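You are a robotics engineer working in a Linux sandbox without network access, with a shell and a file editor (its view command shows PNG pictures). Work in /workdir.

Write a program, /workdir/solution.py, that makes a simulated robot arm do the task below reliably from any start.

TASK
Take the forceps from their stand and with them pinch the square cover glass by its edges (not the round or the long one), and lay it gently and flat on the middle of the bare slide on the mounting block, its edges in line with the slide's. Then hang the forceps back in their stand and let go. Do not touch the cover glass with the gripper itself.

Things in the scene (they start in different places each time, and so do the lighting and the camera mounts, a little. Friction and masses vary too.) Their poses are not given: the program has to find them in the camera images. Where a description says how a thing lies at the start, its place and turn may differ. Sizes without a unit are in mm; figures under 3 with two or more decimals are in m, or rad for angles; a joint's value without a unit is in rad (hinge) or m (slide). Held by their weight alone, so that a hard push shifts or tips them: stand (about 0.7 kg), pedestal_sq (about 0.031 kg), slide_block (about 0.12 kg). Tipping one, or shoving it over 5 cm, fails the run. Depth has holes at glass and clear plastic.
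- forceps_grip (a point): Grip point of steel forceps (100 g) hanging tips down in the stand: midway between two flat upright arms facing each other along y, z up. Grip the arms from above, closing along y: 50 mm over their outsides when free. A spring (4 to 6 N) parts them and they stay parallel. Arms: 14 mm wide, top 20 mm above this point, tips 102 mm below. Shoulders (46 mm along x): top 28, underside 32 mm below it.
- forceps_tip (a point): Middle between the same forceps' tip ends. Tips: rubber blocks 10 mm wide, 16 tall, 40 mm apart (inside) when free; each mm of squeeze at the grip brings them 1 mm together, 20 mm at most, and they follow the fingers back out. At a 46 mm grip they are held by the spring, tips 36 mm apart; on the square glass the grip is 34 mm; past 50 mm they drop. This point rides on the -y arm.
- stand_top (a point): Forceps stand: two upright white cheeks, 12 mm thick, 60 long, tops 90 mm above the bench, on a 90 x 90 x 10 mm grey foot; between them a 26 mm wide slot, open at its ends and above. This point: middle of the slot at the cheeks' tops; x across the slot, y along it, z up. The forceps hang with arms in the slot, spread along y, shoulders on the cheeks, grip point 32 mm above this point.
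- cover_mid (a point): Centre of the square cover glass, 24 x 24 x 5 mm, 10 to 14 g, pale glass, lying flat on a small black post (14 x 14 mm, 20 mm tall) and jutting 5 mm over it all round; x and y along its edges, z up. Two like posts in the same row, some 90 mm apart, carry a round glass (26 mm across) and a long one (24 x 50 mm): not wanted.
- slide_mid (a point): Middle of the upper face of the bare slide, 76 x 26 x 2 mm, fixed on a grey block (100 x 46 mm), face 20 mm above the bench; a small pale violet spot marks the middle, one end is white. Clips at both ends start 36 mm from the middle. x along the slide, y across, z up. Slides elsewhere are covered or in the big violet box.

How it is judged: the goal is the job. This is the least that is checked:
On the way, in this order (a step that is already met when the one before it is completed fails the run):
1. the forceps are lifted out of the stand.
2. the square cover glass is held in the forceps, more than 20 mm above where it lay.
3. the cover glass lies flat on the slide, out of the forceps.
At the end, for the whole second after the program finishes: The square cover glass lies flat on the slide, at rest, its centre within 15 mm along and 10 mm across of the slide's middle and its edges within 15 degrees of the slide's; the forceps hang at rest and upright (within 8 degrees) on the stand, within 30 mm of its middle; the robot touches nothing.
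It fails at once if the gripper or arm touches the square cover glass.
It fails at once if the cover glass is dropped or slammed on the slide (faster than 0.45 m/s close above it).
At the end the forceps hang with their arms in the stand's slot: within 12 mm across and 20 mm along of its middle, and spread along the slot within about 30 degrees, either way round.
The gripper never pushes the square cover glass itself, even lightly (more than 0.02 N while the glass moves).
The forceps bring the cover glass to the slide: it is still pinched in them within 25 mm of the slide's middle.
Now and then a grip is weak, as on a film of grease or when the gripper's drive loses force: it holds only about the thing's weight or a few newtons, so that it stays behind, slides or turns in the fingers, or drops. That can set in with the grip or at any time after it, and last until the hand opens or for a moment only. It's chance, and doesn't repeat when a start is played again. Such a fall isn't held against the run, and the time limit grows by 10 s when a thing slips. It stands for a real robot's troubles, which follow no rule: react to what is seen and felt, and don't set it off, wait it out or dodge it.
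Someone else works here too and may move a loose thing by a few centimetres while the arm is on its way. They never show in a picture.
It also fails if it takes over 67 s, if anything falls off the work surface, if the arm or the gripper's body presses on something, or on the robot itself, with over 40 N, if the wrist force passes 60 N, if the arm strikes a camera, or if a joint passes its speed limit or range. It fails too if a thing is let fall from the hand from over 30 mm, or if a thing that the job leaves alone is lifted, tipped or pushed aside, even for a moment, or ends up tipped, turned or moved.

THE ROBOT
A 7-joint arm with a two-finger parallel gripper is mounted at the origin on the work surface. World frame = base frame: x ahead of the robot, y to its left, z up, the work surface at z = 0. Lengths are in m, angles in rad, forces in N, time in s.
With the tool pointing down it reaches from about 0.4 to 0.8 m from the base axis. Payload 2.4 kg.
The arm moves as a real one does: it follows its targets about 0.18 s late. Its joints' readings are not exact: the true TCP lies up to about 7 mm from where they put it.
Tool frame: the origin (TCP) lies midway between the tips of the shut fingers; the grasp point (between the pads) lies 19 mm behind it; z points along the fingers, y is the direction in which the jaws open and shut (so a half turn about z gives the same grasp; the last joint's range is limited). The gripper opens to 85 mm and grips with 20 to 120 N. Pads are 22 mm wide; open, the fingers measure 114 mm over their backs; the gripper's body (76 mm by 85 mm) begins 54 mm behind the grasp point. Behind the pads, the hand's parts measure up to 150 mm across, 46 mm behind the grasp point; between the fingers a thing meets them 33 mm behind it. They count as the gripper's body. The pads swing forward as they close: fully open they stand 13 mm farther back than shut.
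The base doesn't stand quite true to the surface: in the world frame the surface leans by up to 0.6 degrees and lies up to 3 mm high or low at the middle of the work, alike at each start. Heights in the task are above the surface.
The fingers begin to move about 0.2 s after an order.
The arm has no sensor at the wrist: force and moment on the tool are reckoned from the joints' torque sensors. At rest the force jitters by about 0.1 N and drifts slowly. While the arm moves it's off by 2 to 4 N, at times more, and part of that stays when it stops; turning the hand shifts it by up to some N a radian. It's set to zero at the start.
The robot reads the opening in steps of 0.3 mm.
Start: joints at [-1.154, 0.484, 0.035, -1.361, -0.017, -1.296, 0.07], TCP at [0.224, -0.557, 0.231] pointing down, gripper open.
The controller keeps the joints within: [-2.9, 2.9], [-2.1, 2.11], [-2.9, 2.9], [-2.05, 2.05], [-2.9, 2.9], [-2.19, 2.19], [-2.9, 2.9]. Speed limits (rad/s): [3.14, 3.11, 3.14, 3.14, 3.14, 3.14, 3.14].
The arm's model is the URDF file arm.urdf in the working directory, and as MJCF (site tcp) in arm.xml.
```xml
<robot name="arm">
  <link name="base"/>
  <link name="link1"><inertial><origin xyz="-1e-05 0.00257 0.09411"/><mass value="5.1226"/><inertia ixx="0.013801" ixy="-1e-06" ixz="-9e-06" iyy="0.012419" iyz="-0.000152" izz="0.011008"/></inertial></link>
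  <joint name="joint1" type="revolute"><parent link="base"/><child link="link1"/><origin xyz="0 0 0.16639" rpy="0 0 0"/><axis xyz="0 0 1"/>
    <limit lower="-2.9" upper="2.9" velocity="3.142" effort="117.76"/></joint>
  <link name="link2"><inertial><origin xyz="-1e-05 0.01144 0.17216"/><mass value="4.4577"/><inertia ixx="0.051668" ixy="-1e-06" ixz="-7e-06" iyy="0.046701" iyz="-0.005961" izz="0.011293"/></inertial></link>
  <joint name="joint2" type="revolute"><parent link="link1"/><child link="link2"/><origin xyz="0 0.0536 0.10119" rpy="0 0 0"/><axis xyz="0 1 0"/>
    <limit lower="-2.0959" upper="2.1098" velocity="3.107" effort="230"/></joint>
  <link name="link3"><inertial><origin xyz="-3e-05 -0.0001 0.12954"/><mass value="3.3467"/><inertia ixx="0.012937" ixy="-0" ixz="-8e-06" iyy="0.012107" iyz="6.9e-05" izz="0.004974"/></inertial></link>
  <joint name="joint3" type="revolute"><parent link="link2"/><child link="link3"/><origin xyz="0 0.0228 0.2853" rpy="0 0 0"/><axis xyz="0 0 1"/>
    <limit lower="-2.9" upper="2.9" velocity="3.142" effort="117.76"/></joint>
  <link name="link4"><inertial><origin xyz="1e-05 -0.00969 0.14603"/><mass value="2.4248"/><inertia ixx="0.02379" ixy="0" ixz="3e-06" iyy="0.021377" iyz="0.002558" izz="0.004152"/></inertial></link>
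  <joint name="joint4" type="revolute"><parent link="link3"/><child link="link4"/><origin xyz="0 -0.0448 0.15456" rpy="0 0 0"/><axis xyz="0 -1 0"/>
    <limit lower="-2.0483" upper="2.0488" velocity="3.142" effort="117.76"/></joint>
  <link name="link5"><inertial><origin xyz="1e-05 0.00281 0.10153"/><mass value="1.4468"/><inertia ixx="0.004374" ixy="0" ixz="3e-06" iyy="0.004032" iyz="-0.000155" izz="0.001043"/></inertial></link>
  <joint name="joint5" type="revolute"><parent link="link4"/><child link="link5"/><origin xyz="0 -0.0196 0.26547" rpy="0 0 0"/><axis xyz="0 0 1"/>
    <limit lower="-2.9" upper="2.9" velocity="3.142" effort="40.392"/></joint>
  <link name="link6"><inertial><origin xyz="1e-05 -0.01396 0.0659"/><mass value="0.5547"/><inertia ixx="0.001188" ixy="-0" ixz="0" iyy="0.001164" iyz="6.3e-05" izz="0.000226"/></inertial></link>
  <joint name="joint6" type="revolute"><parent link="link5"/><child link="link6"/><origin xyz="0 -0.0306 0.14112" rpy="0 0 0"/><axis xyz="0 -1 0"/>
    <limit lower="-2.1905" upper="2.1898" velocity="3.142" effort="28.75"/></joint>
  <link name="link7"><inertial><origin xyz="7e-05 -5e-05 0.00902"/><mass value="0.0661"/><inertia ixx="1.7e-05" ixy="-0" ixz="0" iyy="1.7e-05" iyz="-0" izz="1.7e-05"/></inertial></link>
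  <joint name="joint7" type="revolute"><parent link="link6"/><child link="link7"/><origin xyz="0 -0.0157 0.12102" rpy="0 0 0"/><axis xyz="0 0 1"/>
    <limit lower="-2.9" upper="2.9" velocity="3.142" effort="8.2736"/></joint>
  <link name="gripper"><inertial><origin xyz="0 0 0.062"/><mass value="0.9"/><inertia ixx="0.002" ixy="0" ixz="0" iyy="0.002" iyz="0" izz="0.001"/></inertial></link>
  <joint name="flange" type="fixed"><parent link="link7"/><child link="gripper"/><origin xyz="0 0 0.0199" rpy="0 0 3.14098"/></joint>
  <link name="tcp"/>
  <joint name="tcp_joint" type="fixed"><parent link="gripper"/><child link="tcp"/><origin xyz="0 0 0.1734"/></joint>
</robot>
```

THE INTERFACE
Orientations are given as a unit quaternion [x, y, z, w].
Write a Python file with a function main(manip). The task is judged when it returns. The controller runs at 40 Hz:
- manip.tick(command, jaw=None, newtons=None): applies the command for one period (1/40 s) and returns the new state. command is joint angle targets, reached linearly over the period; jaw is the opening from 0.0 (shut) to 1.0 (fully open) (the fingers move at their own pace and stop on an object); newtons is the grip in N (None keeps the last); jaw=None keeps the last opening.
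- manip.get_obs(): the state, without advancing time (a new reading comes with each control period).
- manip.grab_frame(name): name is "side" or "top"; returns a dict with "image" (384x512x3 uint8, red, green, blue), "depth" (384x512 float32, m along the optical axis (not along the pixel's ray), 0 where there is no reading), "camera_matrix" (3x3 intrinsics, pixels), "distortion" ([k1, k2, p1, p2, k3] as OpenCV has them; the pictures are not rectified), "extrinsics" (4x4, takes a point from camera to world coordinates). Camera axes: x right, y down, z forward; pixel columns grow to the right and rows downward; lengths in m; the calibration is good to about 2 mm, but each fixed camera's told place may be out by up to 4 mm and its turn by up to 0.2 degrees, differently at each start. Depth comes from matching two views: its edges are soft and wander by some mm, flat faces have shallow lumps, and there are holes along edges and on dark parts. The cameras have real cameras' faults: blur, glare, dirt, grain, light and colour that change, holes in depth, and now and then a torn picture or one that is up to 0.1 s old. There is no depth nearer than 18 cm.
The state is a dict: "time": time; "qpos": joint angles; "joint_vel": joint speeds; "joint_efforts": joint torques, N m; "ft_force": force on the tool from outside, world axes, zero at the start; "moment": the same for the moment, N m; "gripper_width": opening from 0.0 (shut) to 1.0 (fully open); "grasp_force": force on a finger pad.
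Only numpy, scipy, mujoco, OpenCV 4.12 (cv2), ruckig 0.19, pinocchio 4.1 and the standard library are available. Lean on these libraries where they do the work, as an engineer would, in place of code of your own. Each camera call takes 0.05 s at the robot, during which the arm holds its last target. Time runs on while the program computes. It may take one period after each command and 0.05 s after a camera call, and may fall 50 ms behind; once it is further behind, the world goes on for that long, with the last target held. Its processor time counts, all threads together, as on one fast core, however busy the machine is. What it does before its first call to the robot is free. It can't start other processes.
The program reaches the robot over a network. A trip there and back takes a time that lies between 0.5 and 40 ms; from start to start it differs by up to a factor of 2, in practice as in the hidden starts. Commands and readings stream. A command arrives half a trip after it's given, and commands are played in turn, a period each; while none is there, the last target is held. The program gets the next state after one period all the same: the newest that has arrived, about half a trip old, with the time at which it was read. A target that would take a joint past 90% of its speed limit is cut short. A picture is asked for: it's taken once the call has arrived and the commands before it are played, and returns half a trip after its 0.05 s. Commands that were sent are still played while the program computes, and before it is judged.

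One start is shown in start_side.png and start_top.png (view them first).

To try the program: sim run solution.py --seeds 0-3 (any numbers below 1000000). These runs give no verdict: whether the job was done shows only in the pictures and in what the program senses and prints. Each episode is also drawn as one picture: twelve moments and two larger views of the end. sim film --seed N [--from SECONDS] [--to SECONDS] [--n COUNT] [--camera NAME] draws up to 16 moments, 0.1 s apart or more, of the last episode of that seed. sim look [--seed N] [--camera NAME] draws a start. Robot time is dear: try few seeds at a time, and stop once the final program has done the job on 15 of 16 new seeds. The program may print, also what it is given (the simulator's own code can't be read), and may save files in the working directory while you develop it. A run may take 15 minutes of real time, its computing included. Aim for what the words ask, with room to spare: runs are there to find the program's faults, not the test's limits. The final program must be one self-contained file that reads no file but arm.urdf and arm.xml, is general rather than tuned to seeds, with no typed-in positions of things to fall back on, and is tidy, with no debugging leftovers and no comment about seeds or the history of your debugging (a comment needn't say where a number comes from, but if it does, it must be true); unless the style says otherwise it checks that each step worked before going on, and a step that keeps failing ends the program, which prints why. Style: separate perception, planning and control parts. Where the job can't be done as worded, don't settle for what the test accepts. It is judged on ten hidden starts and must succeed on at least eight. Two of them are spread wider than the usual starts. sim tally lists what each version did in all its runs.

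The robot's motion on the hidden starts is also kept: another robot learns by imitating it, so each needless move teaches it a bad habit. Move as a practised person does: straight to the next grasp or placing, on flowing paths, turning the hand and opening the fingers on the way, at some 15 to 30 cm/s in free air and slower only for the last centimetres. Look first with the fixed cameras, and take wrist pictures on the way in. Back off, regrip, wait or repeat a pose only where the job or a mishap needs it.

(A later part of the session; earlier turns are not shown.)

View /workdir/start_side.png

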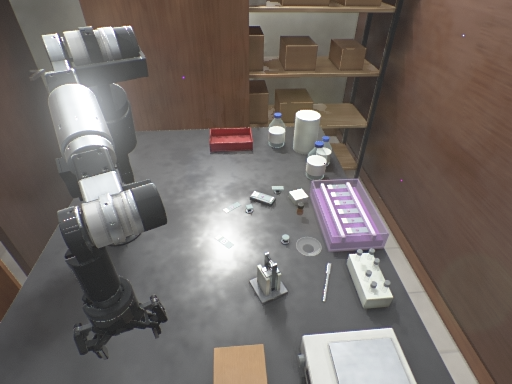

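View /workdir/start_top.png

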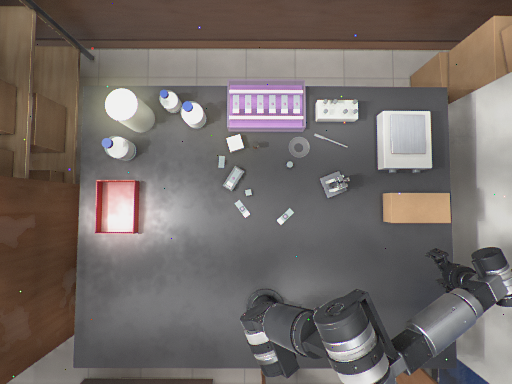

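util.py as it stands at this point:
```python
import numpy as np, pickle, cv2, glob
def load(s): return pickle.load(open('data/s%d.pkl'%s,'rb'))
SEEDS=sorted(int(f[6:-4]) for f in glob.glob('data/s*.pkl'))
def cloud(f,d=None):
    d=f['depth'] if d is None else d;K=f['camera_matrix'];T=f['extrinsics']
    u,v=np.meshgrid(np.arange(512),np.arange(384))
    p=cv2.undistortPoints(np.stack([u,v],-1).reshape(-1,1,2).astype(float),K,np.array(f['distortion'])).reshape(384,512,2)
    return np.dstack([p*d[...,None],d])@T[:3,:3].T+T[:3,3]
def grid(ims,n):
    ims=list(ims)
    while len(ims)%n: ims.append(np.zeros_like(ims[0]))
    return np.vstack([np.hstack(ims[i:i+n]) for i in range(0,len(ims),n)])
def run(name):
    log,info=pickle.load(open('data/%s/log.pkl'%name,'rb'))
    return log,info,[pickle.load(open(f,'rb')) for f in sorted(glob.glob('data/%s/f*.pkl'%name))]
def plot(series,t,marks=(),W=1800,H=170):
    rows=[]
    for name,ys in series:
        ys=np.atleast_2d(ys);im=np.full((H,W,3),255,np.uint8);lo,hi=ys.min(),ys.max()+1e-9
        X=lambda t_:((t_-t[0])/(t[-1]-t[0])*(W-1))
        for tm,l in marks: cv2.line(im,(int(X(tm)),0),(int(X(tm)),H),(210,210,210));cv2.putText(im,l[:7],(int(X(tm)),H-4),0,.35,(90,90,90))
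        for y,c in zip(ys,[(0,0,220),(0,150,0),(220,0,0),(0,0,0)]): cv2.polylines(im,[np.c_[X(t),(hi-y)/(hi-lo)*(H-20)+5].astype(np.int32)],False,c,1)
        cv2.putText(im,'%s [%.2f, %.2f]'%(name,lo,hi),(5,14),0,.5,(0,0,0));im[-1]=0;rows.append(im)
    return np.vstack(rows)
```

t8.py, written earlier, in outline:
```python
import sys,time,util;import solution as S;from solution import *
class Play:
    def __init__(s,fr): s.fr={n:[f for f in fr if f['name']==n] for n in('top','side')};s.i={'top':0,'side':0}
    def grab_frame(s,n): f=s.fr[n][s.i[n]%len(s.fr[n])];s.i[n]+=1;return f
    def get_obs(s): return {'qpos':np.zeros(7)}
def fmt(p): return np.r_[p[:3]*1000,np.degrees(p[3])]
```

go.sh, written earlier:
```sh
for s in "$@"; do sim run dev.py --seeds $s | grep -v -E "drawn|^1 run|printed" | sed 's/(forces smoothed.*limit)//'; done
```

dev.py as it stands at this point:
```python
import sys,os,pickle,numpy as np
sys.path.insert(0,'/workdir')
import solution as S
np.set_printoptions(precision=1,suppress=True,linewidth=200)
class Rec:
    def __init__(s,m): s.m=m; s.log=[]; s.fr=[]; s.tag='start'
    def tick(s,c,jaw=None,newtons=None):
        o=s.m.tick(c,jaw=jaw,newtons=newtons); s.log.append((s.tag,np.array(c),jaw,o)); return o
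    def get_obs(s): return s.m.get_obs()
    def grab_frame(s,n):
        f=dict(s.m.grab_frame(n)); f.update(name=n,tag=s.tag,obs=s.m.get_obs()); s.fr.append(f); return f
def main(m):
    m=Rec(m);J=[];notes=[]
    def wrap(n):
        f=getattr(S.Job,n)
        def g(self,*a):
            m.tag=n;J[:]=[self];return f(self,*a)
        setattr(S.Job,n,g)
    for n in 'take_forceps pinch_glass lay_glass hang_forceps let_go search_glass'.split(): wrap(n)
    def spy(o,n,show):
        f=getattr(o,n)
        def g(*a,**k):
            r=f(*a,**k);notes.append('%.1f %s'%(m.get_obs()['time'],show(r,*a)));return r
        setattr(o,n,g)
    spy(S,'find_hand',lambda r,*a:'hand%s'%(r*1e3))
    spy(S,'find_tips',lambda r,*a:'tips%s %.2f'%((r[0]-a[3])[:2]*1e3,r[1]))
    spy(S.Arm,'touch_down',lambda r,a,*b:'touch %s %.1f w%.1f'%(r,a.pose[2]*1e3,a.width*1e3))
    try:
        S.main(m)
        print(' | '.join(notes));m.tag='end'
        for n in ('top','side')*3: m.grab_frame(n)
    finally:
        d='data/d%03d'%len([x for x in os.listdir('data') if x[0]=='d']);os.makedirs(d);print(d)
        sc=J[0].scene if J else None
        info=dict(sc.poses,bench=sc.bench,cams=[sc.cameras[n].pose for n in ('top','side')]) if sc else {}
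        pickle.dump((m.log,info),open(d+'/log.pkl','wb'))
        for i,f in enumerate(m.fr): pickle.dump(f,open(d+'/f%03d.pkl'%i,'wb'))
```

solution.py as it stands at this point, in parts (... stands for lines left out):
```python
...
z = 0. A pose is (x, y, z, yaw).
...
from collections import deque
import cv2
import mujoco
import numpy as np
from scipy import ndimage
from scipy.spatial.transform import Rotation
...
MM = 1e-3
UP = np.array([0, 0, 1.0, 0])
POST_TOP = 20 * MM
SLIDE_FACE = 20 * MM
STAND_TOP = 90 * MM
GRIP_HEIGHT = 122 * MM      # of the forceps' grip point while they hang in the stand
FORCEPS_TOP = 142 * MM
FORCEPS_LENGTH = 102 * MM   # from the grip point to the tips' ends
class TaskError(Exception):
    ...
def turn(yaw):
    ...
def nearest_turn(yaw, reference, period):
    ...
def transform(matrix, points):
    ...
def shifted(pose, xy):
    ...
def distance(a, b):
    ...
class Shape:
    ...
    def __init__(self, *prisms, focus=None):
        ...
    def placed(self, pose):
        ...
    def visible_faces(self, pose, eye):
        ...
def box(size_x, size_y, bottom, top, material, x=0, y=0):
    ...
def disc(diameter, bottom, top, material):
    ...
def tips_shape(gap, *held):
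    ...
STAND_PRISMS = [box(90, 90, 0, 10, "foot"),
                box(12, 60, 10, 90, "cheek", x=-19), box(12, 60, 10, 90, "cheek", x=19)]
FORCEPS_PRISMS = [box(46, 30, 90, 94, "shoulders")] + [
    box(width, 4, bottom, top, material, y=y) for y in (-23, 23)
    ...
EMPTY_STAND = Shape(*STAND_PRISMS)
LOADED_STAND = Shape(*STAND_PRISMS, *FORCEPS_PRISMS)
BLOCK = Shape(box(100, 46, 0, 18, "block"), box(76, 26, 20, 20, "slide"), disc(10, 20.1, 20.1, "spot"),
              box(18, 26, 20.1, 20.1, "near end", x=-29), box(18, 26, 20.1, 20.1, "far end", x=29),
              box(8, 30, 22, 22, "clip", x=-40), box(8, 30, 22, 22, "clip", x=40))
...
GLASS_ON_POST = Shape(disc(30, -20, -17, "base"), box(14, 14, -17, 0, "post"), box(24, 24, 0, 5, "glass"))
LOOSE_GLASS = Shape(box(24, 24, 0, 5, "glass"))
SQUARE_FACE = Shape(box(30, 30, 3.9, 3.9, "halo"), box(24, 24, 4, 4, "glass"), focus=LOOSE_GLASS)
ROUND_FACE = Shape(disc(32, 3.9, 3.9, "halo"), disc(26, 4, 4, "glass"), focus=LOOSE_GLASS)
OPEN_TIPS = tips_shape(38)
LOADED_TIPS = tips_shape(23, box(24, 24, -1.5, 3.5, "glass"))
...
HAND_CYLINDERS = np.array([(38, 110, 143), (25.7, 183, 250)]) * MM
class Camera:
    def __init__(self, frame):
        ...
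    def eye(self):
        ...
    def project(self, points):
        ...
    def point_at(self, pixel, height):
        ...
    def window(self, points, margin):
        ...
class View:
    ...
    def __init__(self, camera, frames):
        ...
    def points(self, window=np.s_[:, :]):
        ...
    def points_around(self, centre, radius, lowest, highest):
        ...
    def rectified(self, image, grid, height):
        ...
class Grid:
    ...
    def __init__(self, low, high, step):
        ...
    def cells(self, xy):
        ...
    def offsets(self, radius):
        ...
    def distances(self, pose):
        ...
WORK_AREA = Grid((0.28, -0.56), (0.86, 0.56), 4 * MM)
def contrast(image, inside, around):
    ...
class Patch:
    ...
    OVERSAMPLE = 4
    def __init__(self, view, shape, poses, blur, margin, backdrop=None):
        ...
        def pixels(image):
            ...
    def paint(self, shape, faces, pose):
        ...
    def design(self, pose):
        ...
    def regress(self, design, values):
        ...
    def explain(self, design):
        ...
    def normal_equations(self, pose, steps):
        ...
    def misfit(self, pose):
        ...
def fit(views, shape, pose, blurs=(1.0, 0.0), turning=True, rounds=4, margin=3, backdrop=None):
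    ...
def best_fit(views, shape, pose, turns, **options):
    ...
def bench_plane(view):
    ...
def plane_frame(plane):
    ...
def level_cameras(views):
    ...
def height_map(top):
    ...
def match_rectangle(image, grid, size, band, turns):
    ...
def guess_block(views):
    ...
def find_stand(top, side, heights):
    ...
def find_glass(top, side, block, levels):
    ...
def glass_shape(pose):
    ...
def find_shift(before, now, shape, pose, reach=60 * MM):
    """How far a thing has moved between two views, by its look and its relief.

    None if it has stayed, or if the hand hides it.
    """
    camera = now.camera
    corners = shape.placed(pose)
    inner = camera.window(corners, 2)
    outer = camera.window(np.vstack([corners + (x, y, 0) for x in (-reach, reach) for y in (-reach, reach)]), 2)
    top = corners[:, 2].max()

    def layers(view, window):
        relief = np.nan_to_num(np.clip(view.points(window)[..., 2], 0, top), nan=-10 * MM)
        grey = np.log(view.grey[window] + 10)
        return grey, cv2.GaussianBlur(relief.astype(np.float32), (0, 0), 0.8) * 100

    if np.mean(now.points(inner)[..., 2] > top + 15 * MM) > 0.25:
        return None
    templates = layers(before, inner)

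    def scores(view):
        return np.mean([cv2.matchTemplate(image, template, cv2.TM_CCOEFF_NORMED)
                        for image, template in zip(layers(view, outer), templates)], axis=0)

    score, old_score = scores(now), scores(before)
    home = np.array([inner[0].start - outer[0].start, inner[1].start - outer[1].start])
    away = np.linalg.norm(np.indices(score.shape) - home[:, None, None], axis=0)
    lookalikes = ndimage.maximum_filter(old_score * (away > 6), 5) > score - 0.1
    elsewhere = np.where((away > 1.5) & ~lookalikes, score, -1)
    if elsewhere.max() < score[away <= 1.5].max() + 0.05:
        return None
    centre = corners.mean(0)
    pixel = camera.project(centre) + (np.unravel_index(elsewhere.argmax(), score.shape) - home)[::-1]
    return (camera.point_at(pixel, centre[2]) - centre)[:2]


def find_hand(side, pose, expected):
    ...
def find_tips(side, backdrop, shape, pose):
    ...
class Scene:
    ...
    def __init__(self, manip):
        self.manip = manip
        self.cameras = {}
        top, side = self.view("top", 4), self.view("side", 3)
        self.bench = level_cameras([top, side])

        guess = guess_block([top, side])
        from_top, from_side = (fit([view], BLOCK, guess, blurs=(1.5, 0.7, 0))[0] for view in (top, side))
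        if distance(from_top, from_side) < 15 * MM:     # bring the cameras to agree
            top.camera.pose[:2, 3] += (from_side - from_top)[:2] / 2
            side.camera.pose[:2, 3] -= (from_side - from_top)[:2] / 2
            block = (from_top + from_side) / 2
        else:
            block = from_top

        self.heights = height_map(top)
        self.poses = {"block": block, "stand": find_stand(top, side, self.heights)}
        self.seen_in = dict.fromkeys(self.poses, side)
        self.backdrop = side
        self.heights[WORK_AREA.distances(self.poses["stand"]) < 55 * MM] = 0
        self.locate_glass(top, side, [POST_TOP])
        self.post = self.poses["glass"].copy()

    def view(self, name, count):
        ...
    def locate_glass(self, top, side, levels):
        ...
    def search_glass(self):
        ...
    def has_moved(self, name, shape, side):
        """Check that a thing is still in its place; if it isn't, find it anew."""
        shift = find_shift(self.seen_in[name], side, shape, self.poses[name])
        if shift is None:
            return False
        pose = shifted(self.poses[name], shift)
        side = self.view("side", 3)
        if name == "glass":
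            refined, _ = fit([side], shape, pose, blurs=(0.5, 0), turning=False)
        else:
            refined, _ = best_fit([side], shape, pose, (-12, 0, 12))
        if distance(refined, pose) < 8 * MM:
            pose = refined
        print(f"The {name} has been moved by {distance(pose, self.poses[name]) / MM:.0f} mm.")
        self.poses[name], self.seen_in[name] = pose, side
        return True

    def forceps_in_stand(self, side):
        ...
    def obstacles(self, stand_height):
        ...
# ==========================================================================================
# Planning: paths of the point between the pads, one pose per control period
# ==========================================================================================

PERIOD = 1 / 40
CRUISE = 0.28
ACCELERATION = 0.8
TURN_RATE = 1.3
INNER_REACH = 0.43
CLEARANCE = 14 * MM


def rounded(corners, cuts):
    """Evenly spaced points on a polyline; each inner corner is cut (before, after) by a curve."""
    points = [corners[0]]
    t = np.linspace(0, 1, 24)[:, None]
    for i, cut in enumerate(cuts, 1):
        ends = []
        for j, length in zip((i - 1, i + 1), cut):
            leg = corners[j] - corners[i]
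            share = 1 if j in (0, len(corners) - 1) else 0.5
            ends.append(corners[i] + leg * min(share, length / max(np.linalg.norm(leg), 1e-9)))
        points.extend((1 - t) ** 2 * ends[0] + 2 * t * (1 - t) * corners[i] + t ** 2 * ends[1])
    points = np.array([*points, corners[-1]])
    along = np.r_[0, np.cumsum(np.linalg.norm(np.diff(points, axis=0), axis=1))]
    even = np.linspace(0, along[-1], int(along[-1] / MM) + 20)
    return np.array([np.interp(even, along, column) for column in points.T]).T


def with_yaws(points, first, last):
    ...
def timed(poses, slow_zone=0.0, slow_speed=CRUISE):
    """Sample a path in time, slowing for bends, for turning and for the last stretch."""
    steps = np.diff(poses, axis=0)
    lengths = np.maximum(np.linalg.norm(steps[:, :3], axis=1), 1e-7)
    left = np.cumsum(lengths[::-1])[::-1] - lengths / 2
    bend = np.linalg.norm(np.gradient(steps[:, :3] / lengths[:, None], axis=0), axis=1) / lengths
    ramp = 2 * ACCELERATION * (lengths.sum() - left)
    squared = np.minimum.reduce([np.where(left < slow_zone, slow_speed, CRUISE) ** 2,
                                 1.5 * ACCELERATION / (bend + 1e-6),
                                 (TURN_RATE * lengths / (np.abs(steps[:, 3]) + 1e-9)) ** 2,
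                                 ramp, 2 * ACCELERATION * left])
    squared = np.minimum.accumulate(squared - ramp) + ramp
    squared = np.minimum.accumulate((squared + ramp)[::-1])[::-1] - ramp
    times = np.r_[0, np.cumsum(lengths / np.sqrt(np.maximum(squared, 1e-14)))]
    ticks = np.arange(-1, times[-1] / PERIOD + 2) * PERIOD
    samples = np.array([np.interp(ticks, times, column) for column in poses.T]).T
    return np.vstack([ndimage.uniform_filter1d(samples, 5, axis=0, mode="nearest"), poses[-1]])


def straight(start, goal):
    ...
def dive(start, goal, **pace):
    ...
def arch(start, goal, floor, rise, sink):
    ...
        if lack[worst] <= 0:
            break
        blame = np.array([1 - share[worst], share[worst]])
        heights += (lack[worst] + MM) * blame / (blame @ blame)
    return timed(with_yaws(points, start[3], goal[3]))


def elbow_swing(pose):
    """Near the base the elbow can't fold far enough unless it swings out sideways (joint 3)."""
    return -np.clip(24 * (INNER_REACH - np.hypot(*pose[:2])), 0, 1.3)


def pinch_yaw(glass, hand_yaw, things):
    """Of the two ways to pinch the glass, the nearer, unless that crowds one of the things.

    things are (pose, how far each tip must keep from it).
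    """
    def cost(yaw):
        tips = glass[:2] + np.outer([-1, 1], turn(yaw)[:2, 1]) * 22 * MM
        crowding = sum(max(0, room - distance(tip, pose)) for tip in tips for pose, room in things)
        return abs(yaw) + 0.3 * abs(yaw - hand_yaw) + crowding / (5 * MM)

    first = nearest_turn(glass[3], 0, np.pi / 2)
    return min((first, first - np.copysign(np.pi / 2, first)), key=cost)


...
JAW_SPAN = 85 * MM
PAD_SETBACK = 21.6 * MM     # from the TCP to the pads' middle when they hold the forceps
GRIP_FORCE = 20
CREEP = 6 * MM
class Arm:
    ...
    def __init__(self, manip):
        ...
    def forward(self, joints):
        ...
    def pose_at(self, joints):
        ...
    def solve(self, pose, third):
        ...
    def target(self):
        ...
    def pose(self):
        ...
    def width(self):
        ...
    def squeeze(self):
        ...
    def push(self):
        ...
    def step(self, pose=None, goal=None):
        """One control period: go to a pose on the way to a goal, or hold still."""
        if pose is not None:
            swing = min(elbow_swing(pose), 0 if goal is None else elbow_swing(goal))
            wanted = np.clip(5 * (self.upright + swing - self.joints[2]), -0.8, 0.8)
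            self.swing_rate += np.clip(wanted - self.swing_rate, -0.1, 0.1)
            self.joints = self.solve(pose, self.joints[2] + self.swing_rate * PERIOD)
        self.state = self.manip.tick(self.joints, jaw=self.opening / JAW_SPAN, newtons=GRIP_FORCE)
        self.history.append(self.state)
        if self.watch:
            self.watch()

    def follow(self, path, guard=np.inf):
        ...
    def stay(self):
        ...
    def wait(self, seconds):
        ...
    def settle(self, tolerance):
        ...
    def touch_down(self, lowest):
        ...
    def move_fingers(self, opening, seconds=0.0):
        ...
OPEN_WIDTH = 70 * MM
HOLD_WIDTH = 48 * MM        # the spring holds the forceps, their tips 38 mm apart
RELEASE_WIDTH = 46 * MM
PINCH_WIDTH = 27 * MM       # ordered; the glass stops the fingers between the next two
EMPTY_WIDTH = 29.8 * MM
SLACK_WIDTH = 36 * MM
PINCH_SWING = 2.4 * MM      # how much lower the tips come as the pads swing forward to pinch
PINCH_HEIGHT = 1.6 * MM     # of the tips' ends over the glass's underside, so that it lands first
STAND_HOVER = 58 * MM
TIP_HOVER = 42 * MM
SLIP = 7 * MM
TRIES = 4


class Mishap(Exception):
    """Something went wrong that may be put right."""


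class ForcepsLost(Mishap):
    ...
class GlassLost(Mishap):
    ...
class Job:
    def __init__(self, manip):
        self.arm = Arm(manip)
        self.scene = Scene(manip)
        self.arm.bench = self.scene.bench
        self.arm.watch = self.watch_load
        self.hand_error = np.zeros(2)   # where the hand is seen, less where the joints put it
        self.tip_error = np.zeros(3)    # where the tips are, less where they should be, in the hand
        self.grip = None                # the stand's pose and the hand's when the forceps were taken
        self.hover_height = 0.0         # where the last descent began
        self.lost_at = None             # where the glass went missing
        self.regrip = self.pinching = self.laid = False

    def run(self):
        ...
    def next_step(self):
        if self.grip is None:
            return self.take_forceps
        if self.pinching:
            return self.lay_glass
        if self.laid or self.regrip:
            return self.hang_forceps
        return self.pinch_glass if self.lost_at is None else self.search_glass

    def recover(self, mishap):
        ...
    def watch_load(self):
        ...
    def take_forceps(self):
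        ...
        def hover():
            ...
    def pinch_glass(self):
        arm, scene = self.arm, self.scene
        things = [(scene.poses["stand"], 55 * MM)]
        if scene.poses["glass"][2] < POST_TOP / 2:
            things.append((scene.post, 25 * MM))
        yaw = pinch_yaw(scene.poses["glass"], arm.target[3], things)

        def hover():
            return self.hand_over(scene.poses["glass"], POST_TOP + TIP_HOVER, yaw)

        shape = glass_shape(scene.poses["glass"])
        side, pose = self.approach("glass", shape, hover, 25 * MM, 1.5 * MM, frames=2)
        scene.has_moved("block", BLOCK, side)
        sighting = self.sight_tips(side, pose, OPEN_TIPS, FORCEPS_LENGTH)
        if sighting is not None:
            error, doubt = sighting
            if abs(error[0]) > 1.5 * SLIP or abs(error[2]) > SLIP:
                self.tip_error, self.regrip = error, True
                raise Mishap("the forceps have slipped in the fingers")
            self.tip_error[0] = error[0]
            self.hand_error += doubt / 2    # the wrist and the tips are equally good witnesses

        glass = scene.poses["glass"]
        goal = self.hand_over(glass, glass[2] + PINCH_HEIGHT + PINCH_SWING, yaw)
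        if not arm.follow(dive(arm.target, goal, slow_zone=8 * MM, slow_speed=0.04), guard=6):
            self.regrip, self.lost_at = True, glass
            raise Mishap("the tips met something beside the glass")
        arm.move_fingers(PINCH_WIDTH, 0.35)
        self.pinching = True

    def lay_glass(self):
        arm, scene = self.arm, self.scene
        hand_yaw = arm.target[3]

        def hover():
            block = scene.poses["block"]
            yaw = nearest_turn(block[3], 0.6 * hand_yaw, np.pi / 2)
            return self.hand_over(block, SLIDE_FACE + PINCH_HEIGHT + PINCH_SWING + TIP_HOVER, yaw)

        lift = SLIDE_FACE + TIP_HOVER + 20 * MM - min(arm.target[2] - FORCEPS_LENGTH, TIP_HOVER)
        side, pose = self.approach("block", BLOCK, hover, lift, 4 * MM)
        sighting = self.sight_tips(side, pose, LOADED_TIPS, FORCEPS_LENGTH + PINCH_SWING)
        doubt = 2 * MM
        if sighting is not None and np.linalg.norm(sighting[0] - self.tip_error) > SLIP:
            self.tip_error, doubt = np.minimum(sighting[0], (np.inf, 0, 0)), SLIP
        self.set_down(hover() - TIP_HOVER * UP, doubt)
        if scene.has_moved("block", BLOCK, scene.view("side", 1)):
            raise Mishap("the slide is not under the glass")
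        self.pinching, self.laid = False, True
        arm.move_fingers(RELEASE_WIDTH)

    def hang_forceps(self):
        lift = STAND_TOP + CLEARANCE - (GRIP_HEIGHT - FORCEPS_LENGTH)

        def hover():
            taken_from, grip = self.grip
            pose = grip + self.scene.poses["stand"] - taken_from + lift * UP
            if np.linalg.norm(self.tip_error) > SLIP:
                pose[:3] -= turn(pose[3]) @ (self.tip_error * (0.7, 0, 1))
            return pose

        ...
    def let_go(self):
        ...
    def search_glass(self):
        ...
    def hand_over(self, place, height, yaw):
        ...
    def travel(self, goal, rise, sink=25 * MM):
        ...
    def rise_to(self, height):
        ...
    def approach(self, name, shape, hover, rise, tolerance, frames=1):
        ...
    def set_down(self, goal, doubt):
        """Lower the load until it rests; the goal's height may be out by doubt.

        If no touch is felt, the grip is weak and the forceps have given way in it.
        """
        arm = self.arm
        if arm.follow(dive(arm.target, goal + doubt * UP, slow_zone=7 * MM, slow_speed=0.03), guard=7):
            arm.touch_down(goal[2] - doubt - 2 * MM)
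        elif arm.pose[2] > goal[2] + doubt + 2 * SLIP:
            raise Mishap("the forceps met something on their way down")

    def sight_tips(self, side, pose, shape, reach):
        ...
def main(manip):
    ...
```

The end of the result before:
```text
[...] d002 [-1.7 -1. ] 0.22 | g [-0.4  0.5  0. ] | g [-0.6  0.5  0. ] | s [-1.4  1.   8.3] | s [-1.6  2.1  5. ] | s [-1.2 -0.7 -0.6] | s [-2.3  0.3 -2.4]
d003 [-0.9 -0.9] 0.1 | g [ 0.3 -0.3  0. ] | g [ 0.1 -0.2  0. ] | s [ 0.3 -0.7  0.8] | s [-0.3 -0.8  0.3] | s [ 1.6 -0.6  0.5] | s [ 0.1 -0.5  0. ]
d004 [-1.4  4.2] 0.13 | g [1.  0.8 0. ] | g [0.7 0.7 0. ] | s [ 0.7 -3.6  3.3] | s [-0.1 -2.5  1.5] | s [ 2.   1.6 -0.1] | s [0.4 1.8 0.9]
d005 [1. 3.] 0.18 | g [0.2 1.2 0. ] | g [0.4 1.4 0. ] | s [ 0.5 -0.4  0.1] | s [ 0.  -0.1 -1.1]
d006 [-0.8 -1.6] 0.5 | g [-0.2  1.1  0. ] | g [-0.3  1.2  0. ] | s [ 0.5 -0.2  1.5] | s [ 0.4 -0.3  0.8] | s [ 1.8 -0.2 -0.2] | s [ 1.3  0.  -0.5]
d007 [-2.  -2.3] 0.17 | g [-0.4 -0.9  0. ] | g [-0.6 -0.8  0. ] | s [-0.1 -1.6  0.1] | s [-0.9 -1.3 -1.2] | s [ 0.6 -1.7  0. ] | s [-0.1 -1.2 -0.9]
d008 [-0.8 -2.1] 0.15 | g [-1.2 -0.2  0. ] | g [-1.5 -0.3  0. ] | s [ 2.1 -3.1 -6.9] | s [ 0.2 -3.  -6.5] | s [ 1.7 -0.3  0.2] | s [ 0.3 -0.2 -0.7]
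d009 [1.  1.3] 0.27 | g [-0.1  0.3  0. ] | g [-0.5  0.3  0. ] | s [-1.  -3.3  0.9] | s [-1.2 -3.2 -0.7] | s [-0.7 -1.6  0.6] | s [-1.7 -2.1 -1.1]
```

```bash
cd /workdir; python3 - <<'E'
s=open('solution.py').read()
def rep(a,b):
    global s
    assert s.count(a)==1,a
    s=s.replace(a,b)
rep('''        if name == "glass":
            refined, _ = fit([side], shape, pose, blurs=(0.5, 0), turning=False)
        else:
            refined, _ = best_fit([side], shape, pose, (-12, 0, 12))
''','''        refined, misfit = fit([side], shape, pose, blurs=(0.5, 0), turning=False)
        turned, misfit_turned = best_fit([side], shape, refined, (-12, 12))
        if misfit_turned < 0.75 * misfit:
            refined = turned
''')
rep('''        if sighting is not None:
            error, doubt = sighting
            if abs(error[0]) > 1.5 * SLIP or abs(error[2]) > SLIP:
                self.tip_error, self.regrip = error, True
                raise Mishap("the forceps have slipped in the fingers")
            self.tip_error[0] = error[0]
            self.hand_error += doubt / 2    # the wrist and the tips are equally good witnesses
''','''        if sighting is not None:
            error, shift = sighting
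            if abs(error[0]) < 1.5 * SLIP and abs(error[2]) < SLIP:
                self.tip_error[0] = error[0]
                self.hand_error += shift / 2    # the wrist and the tips are equally good witnesses
            elif self.slip_seen is None or np.linalg.norm(error - self.slip_seen) > SLIP / 2:
                # The same error again after a fresh grip would be a trick of the light.
                self.tip_error, self.slip_seen, self.regrip = error.copy(), error, True
                raise Mishap("the forceps have slipped in the fingers")
''')
rep("        self.lost_at = None             # where","        self.slip_seen = None           # the tips' error that last called for a fresh grip\n        self.lost_at = None             # where")
open('solution.py','w').write(s)
s=open('dev.py').read()
s=s.replace("        o=s.m.tick(c,jaw=jaw","""        s.n=s.n+1 if s.tag==s.last else 0;s.last=s.tag
        if s.fault=='stay' and s.tag=='pinch_glass': jaw=55/85
        if s.fault=='stay' and s.tag=='let_go': s.fault=''
        if s.fault=='drop' and s.tag in('lay_glass','pinch_glass'):
            if s.tag=='lay_glass' and s.n==36: s.k=6
        if s.k: jaw=40/85;s.k-=1;s.fault=''
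        o=s.m.tick(c,jaw=jaw""").replace("s.tag='start'","s.tag='start';s.n=s.k=0;s.last='';s.fault=open('fault.txt').read().strip()")
s=s.replace("m.tag=n;J[:]=[self];return f(self,*a)","""m.tag=n;J[:]=[self]
            if m.fault=='slide' and n=='take_forceps':
                m.fault='';S.GRIP_HEIGHT+=.012;f(self);S.GRIP_HEIGHT-=.012;self.grip[1][2]-=.012;return
            return f(self,*a)""")
open('dev.py','w').write(s)
E
echo > fault.txt; bash go.sh 103; echo stay > fault.txt; bash go.sh 108; echo slide > fault.txt; bash go.sh 109; echo drop > fault.txt; bash go.sh 110; echo > fault.txt; python3 rv.py d011 d012 d013 d010
```

View /workdir/z1.png

View /workdir/z2.png

```text
seed 103: ran (18.17 s, 0.46 s of it while the program computed)
  peaks : {'wrist_N': 9.02, 'joint_speed': 0.42}; upsets: ['slide_block was moved 18 mm at 6.3 s']
    The block has been moved by 18 mm.
    Done: the cover glass was set down on the slide and the forceps hang in their stand.
    3.1 hand[-3.6 -0.1] | 7.0 hand[-0.7  1.8] | 7.2 tips[1.3 4.6] 0.17 | 10.0 hand[-1.3  4.1] | 10.0 tips[1.3 0.1] 0.22 | 11.2 touch True 126.7 w30.6 | 13.8 hand[-3.7  2.5] | 15.2 touch True 123.2 w46.1
    data/d010
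seed 108: ran (23.05 s, 0.44 s of it while the program computed)
  peaks : {'wrist_N': 7.63, 'joint_speed': 0.25}; upsets: ['slide_block was moved 27 mm at 10.7 s']
    Mishap: the forceps are no longer between the fingers.
    The block has been moved by 27 mm.
    Done: the cover glass was set down on the slide and the forceps hang in their stand.
    4.6 hand[ 1.2 -1.8] | 7.4 hand[ 1.9 -0.3] | 11.4 hand[ 0.4 -1.2] | 11.6 tips[0.1 2. ] 0.21 | 14.3 hand[-0.1 -1.7] | 14.3 tips[0.  3.1] 0.33 | 15.5 touch True 126.5 w31.3 | 18.5 hand[ 1.5 -0.3] | 19.9 touch True 123.1 w46.1
    data/d011
seed 109: ran (26.89 s, 0.46 s of it while the program computed)
  peaks : {'wrist_N': 7.63, 'joint_speed': 0.33}
    Mishap: the forceps have slipped in the fingers.
    Done: the cover glass was set down on the slide and the forceps hang in their stand.
    3.2 hand[-2.7 -6. ] | 6.5 hand[-1.4 -3.5] | 6.5 tips[  1.9 -10.7] 0.17 | 7.9 hand[-2.9 -4.1] | 9.8 touch True 134.8 w48.1 | 11.3 hand[-2.2 -4.5] | 14.7 hand[-1.2 -3.7] | 14.7 tips[0.2 2.1] 0.24 | 18.1 hand[-1.1 -2.5] | 18.1 tips[0.8 0.2] 0.17 | 19.3 touch True 126.5 w31.0 | 22.5 hand[-2.2 -3.9] | 23.9 touch True 123.1 w46.1
    data/d012
seed 110: ran (33.38 s, 0.9 s of it while the program computed)
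  peaks : {'wrist_N': 9.89, 'joint_speed': 0.23}
    Mishap: the cover glass is not pinched between the tips.
    Done: the cover glass was set down on the slide and the forceps hang in their stand.
    3.2 hand[-2.9 -5.4] | 7.1 hand[-1.1 -6.6] | 7.1 tips[ 1.  -1.2] 0.21 | 12.5 hand[-2.1 -3.3] | 13.9 touch True 122.8 w48.1 | 15.5 hand[-2.4 -4.7] | 21.4 hand[-0.6 -5.3] | 21.4 tips[ 1.9 -0.7] 0.21 | 24.2 hand[ 0.9 -6.7] | 24.2 tips[2.1 3.4] 0.28 | 25.4 touch True 126.8 w31.3 | 28.9 hand[-1.2 -3.2] | 30.3 touch True 123.1 w46.1
    data/d013
```

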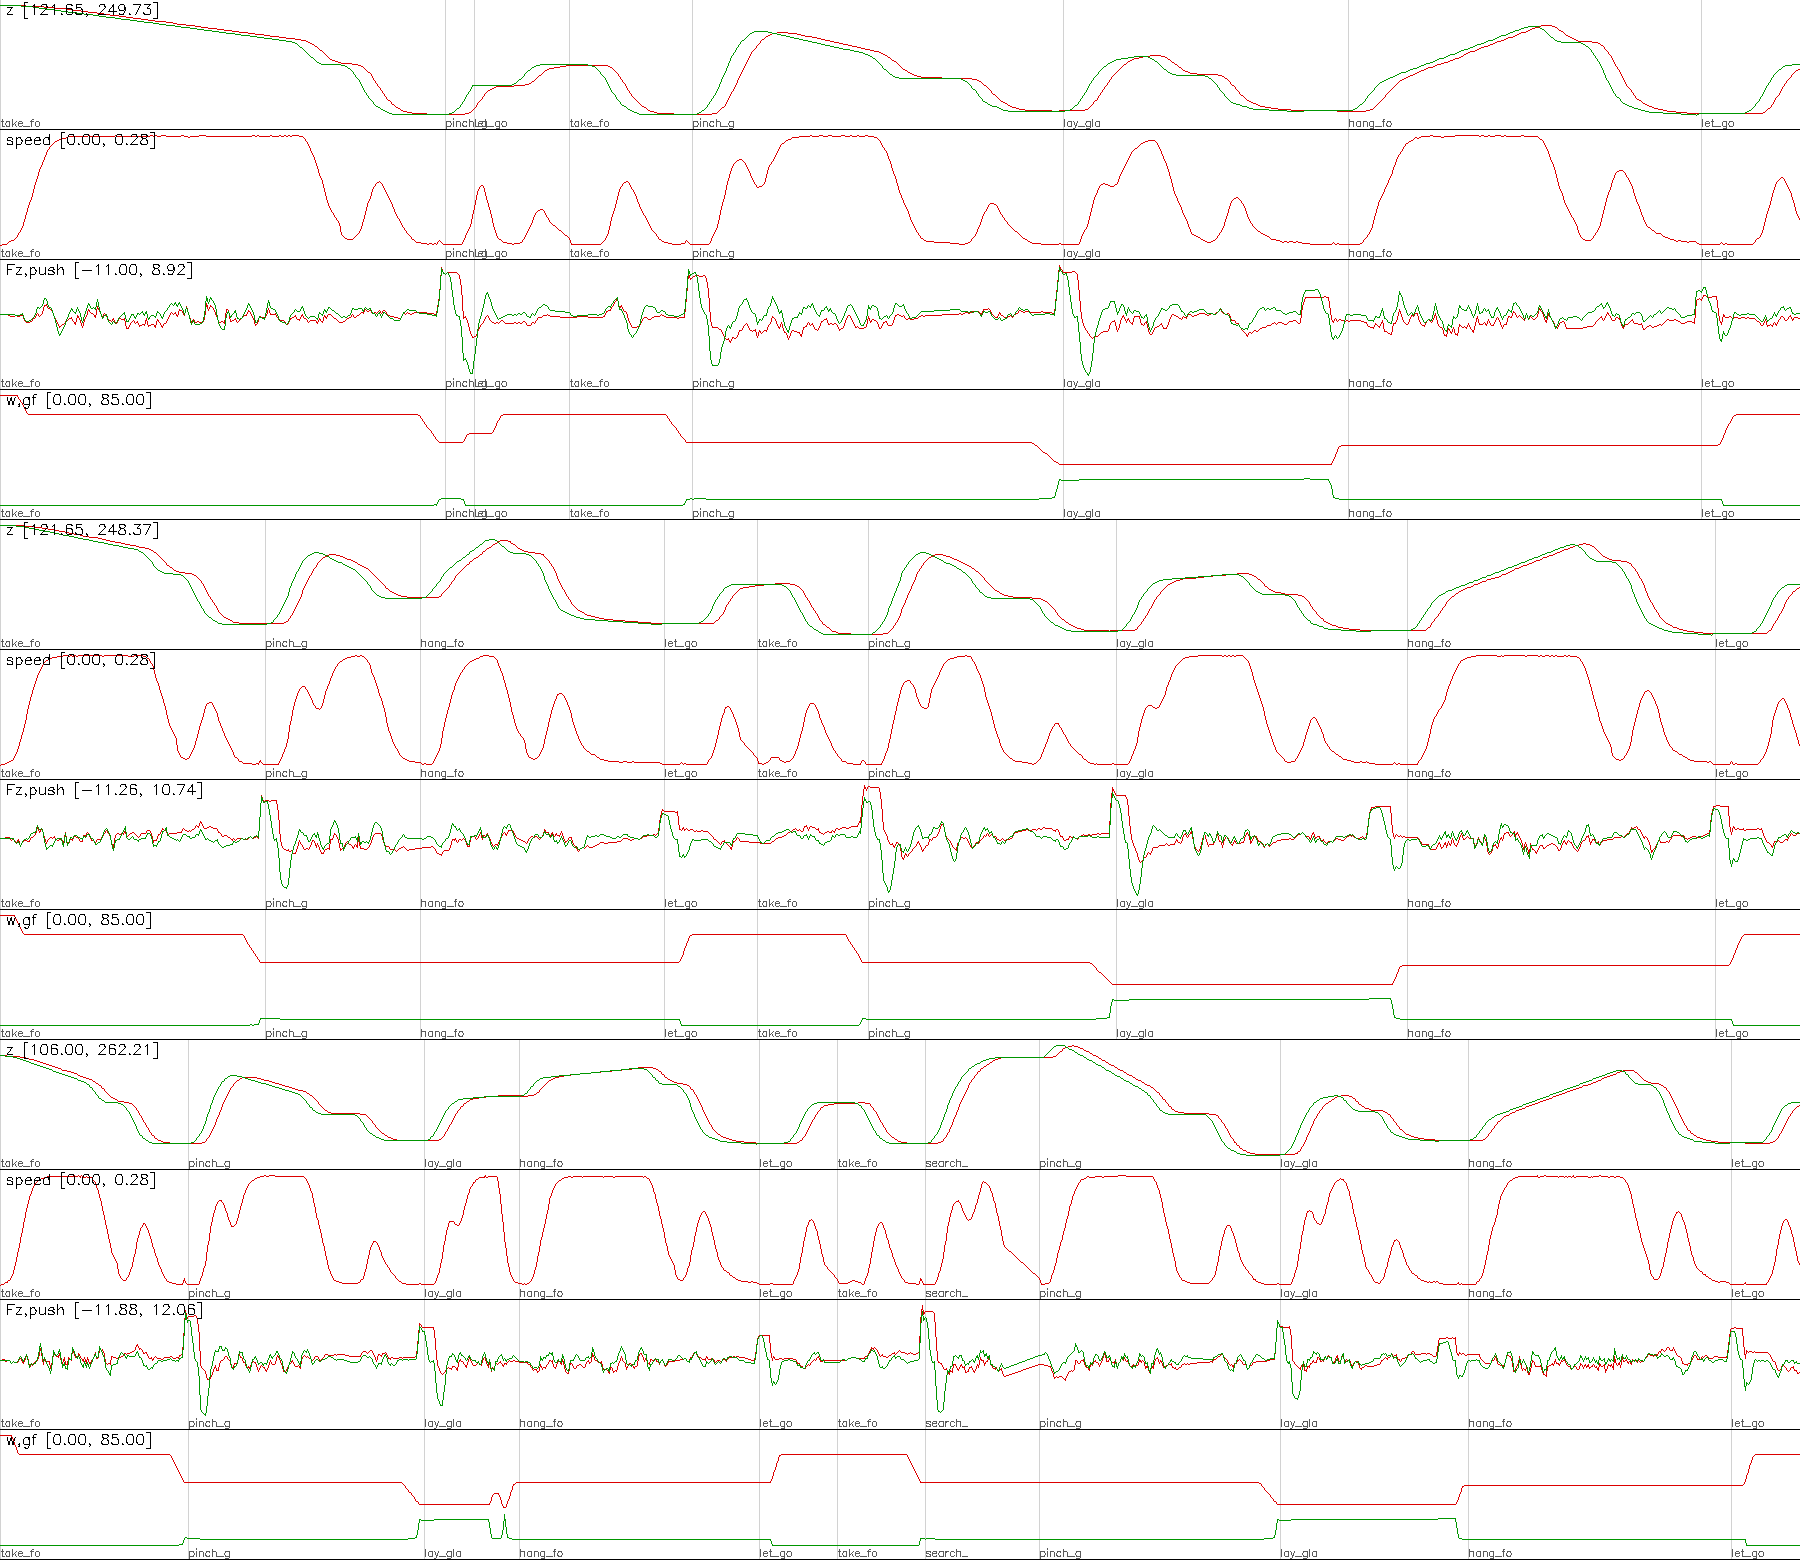

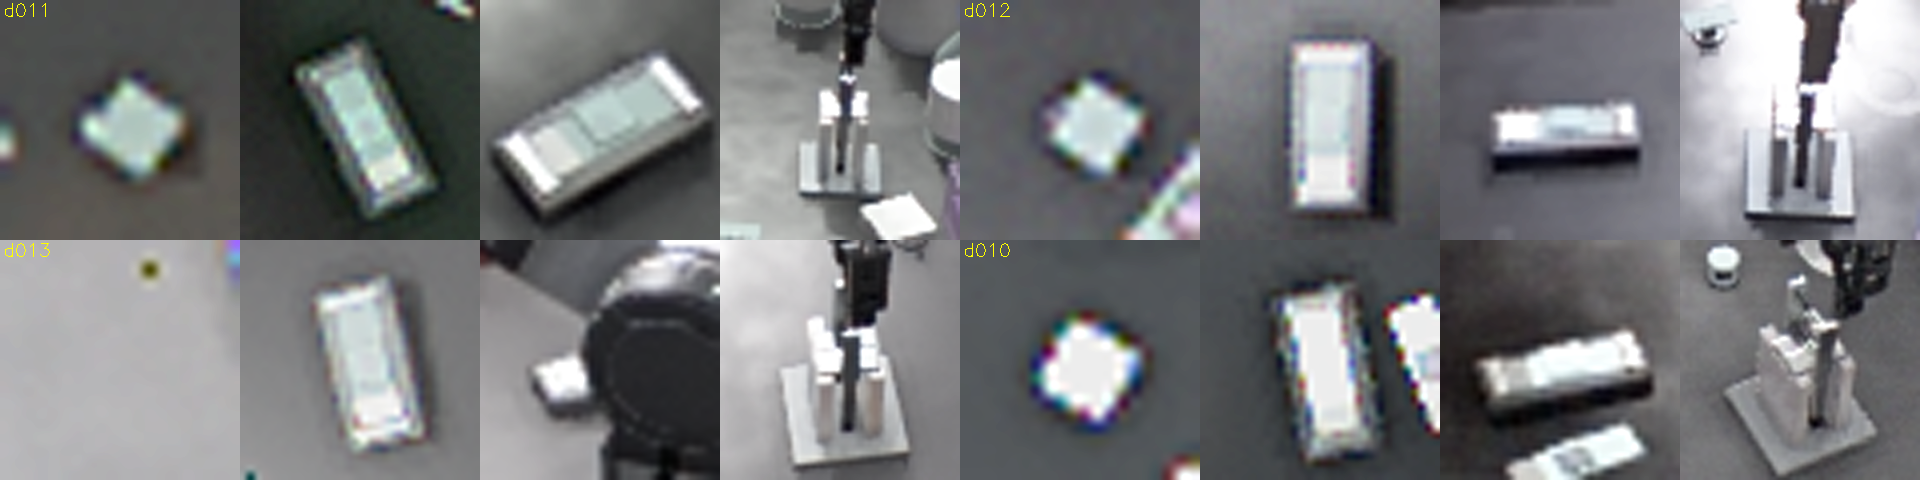

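```bash
cd /workdir; python3 - <<'E'
s=open('solution.py').read()
def rep(a,b):
    global s
    assert s.count(a)==1,a
    s=s.replace(a,b)
rep('''        shift = find_shift(self.seen_in[name], side, shape, self.poses[name])
        if shift is None:
            return False
        pose = shifted(self.poses[name], shift)
        side = self.view("side", 3)
''','''        if find_shift(self.seen_in[name], side, shape, self.poses[name]) is None:
            return False
        side = self.view("side", 3)
        shift = find_shift(self.seen_in[name], side, shape, self.poses[name])
        if shift is None:
            return False
        pose = shifted(self.poses[name], shift)
''')
rep('''        self.cameras = {}
        top, side = self.view("top", 4), self.view("side", 3)
''','''        for tries_left in (2, 1, 0):
            try:
                self.survey()
                break
            except TaskError:
                if not tries_left:
                    raise

    def survey(self):
        self.cameras = {}
        top, side = self.view("top", 4), self.view("side", 3)
''')
rep("1.5 * MM, frames=2)","2 * MM, frames=3)")
rep('''    ticks = np.arange(-1''','''    times *= max(1, (elbow_swing(poses[0]) - elbow_swing(poses[-1])) / (0.7 * SWING_RATE) / times[-1])
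    ticks = np.arange(-1''')
rep("slowing for bends, for turning and for the last stretch.","slowing for bends, the hand's turn, the elbow and the last stretch.")
rep("TURN_RATE = 1.3\n","TURN_RATE = 1.3\nSWING_RATE = 0.8\n")
rep("-0.8, 0.8)","-SWING_RATE, SWING_RATE)")
e=s[s.index("def elbow_swing"):s.index("def pinch_yaw")];s=s.replace(e,'');rep("def rounded(",e+"def rounded(")
rep('''        lift = SLIDE_FACE + TIP_HOVER + 20 * MM - min(arm.target[2] - FORCEPS_LENGTH, TIP_HOVER)
''','''        lift = max(CARRY_HEIGHT + FORCEPS_LENGTH - arm.target[2], 0)
''')
rep("SLIP = 7 * MM\n","CARRY_HEIGHT = 80 * MM\nSLIP = 7 * MM               # a tip error that is more than the camera's scatter\n")
rep("if abs(error[0]) < 1.5 * SLIP and abs(error[2]) < SLIP:","if abs(error[0]) < 1.5 * SLIP and -0.8 * SLIP < error[2] < 1.2 * SLIP:")
rep("            if np.linalg.norm(self.tip_error) > SLIP:","            if np.linalg.norm(self.tip_error) > 0.8 * SLIP:")
rep('''        """Lower the load until it rests; the goal's height may be out by doubt.

        If no touch is felt, the grip is weak and the forceps have given way in it.
        """''','''        """Lower the load until it rests; the goal's height may be out by doubt."""''')
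rep('''            arm.touch_down(goal[2] - doubt - 2 * MM)
''','''            if not arm.touch_down(goal[2] - doubt - 2 * MM):
                print("No touch was felt: the forceps seem to have given way in a weak grip.")
''')
rep('''        self.pinching, self.laid = False, True
        arm.move_fingers(RELEASE_WIDTH)
''','''        self.pinching, self.laid = False, True
        arm.move_fingers(RELEASE_WIDTH)
        if arm.width < SLACK_WIDTH:
            raise TaskError("the tips did not let go of the cover glass")
''')
open('solution.py','w').write(s)
E
cat > t11.py <<'E'
import util,glob,inspect;import solution as S;from solution import *;from t8 import Play
src=inspect.getsource(S.find_shift).replace("    if elsewhere.max() <","    OUT.append('%.2f/%.2f'%(score[away<=1.5].max(),np.where(away>1.5,score,-1).max()))\n    if elsewhere.max() <");OUT=S.OUT=[];exec(src,S.__dict__)
for d in sorted(glob.glob('data/d*')):
    log,info,fr=util.run(d[5:]);sc=Scene(Play([f for f in fr if f['tag']=='start']));OUT.clear()
    for tag,n,sh,i in (('take_forceps','stand',LOADED_STAND,0),('pinch_glass','glass',GLASS_ON_POST,0),('pinch_glass','block',BLOCK,0),('lay_glass','block',BLOCK,0),('lay_glass','block',BLOCK,-1),('hang_forceps','stand',EMPTY_STAND,0)):
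        F=[f for f in fr if f['tag']==tag]
        if F: k=len(OUT);r=S.find_shift(sc.backdrop,View(sc.cameras['side'],[F[i]]),sh,sc.poses[n]);OUT.append(('hidden   ' if len(OUT)==k else '')+('*' if r is not None else ' '))
    print(d,*OUT)
# kinematic check of extreme places
class K:
    def __init__(s): s.q=np.array([-1.154,.484,.035,-1.361,-.017,-1.296,.07]);s.v=0;s.e=0;s.n=0
    def get_obs(s): return dict(qpos=s.q,ft_force=np.zeros(3))
    def tick(s,q,**k): s.v=max(s.v,abs(q-s.q).max()*40);s.q=q.copy();s.e=max(s.e,abs(q[3]));s.n+=1;return s.get_obs()
fl=np.zeros(WORK_AREA.shape)
for a,b,c in (((.38,.45,1.5),(.39,0,-.8),(.42,-.1,.9)),((.38,-.15,-1.5),(.78,0,.8),(.41,.1,0)),((.7,-.4,1.4),(.42,.02,.8),(.35,.25,0))):
    k=K();arm=Arm(k)
    try:
      for p,z in ((a,.122),(b,.126),(c,.126),(a,.122)):
        g=np.array([p[0],p[1],z+.042,p[2]]);arm.follow(arch(arm.target,g,fl,.05,.025))
        if p is c: g[0]-=.035;arm.follow(arch(arm.target,g,fl,0,0))
        arm.follow(dive(arm.target,g-.042*UP,slow_zone=.008,slow_speed=.04));print(np.round((arm.target-g+.042*UP)*1e3,2),k.q.round(2))
    except TaskError as e: print(e,arm.target)
    print('vmax',k.v,'elbow',k.e,k.n/40)
E
OPENBLAS_NUM_THREADS=1 python3 t11.py
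```

```text
data/d000 0.90/0.74   0.68/0.82   0.92/0.78   0.83/0.72   0.83/0.72   0.57/0.54  
data/d001 0.70/0.60   0.80/0.86   0.10/0.76 * 0.14/0.90 * 0.15/0.90 * 0.69/0.59  
data/d002 0.81/0.65   0.88/0.67   0.97/0.80   0.87/0.72   0.87/0.72   0.74/0.68  
data/d003 0.74/0.71   0.75/0.51   0.96/0.81   0.95/0.84   0.95/0.84   0.79/0.73  
data/d004 0.88/0.75   0.79/0.59   0.43/0.88 * 0.39/0.88 * 0.43/0.89 * 0.69/0.57  
data/d005 0.64/0.50   0.87/0.76   0.57/0.87 * 0.52/0.84 * 0.57/0.85 *
data/d006 0.77/0.67   0.90/0.72   0.93/0.86   0.92/0.83   0.92/0.83   0.66/0.57  
data/d007 0.80/0.66   0.85/0.60   0.98/0.85   0.06/0.76 * 0.08/0.89 * 0.66/0.59  
data/d008 0.68/0.64   0.85/0.61   0.94/0.79   0.96/0.80   0.96/0.80   0.77/0.70  
data/d009 0.95/0.83   0.85/0.67   0.97/0.80   0.87/0.74   0.87/0.74   0.79/0.71  
data/d010 0.60/0.46   0.83/0.74   0.59/0.87 * 0.56/0.85 * 0.49/0.72 * 0.70/0.63  
data/d011 0.83/0.67   0.75/0.46   0.26/0.94 * 0.22/0.87 * 0.14/0.76 * 0.67/0.49  
data/d012 0.81/0.75   0.65/0.53   hidden     0.90/0.76   0.80/0.65   0.69/0.61  
data/d013 0.62/0.58   0.91/0.71   0.92/0.73   0.93/0.75   0.74/0.61   0.72/0.65  
[ 0.  0. -0. -0.] [ 0.9  0.6  0.  -1.6 -0.  -1.  -0.6]
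[ 0. -0. -0. -0.] [ 0.8  0.6 -0.9 -1.9  0.6 -0.9  0.4]
[-0.  0.  0.  0.] [ 0.4  0.5 -0.7 -1.9  0.4 -0.9 -1.4]
[ 0.  0.  0. -0.] [ 0.9  0.6  0.  -1.6 -0.  -1.  -0.6]
vmax 1.3073732118038173 elbow 1.9590071160658804 16.15
[ 0. -0. -0.  0.] [ 0.1  0.4 -0.5 -2.   0.2 -0.8  1. ]
[-0. -0. -0. -0.] [ 0.   1.   0.  -0.7 -0.  -1.4 -0.7]
[0. 0. 0. 0.] [ 1.1  0.6 -1.  -1.9  0.6 -0.9 -0.2]
[ 0. -0. -0.  0.] [ 0.1  0.4 -0.5 -2.   0.2 -0.8  1. ]
vmax 1.3621784728240494 elbow 1.9679914478341947 13.35
[ 0. -0.  0. -0.] [-0.5  1.1  0.  -0.5 -0.  -1.5 -1.9]
[ 0.  0.  0. -0.] [ 0.3  0.3 -0.2 -2.   0.1 -0.8 -0.7]
[-0. -0.  0. -0.] [ 1.3  0.4 -0.6 -1.9  0.3 -0.9  0.5]
[-0.  0.  0.  0.] [-0.5  1.1  0.  -0.5 -0.  -1.5 -1.9]
vmax 1.9812837079255603 elbow 1.9938052288930748 14.5
```

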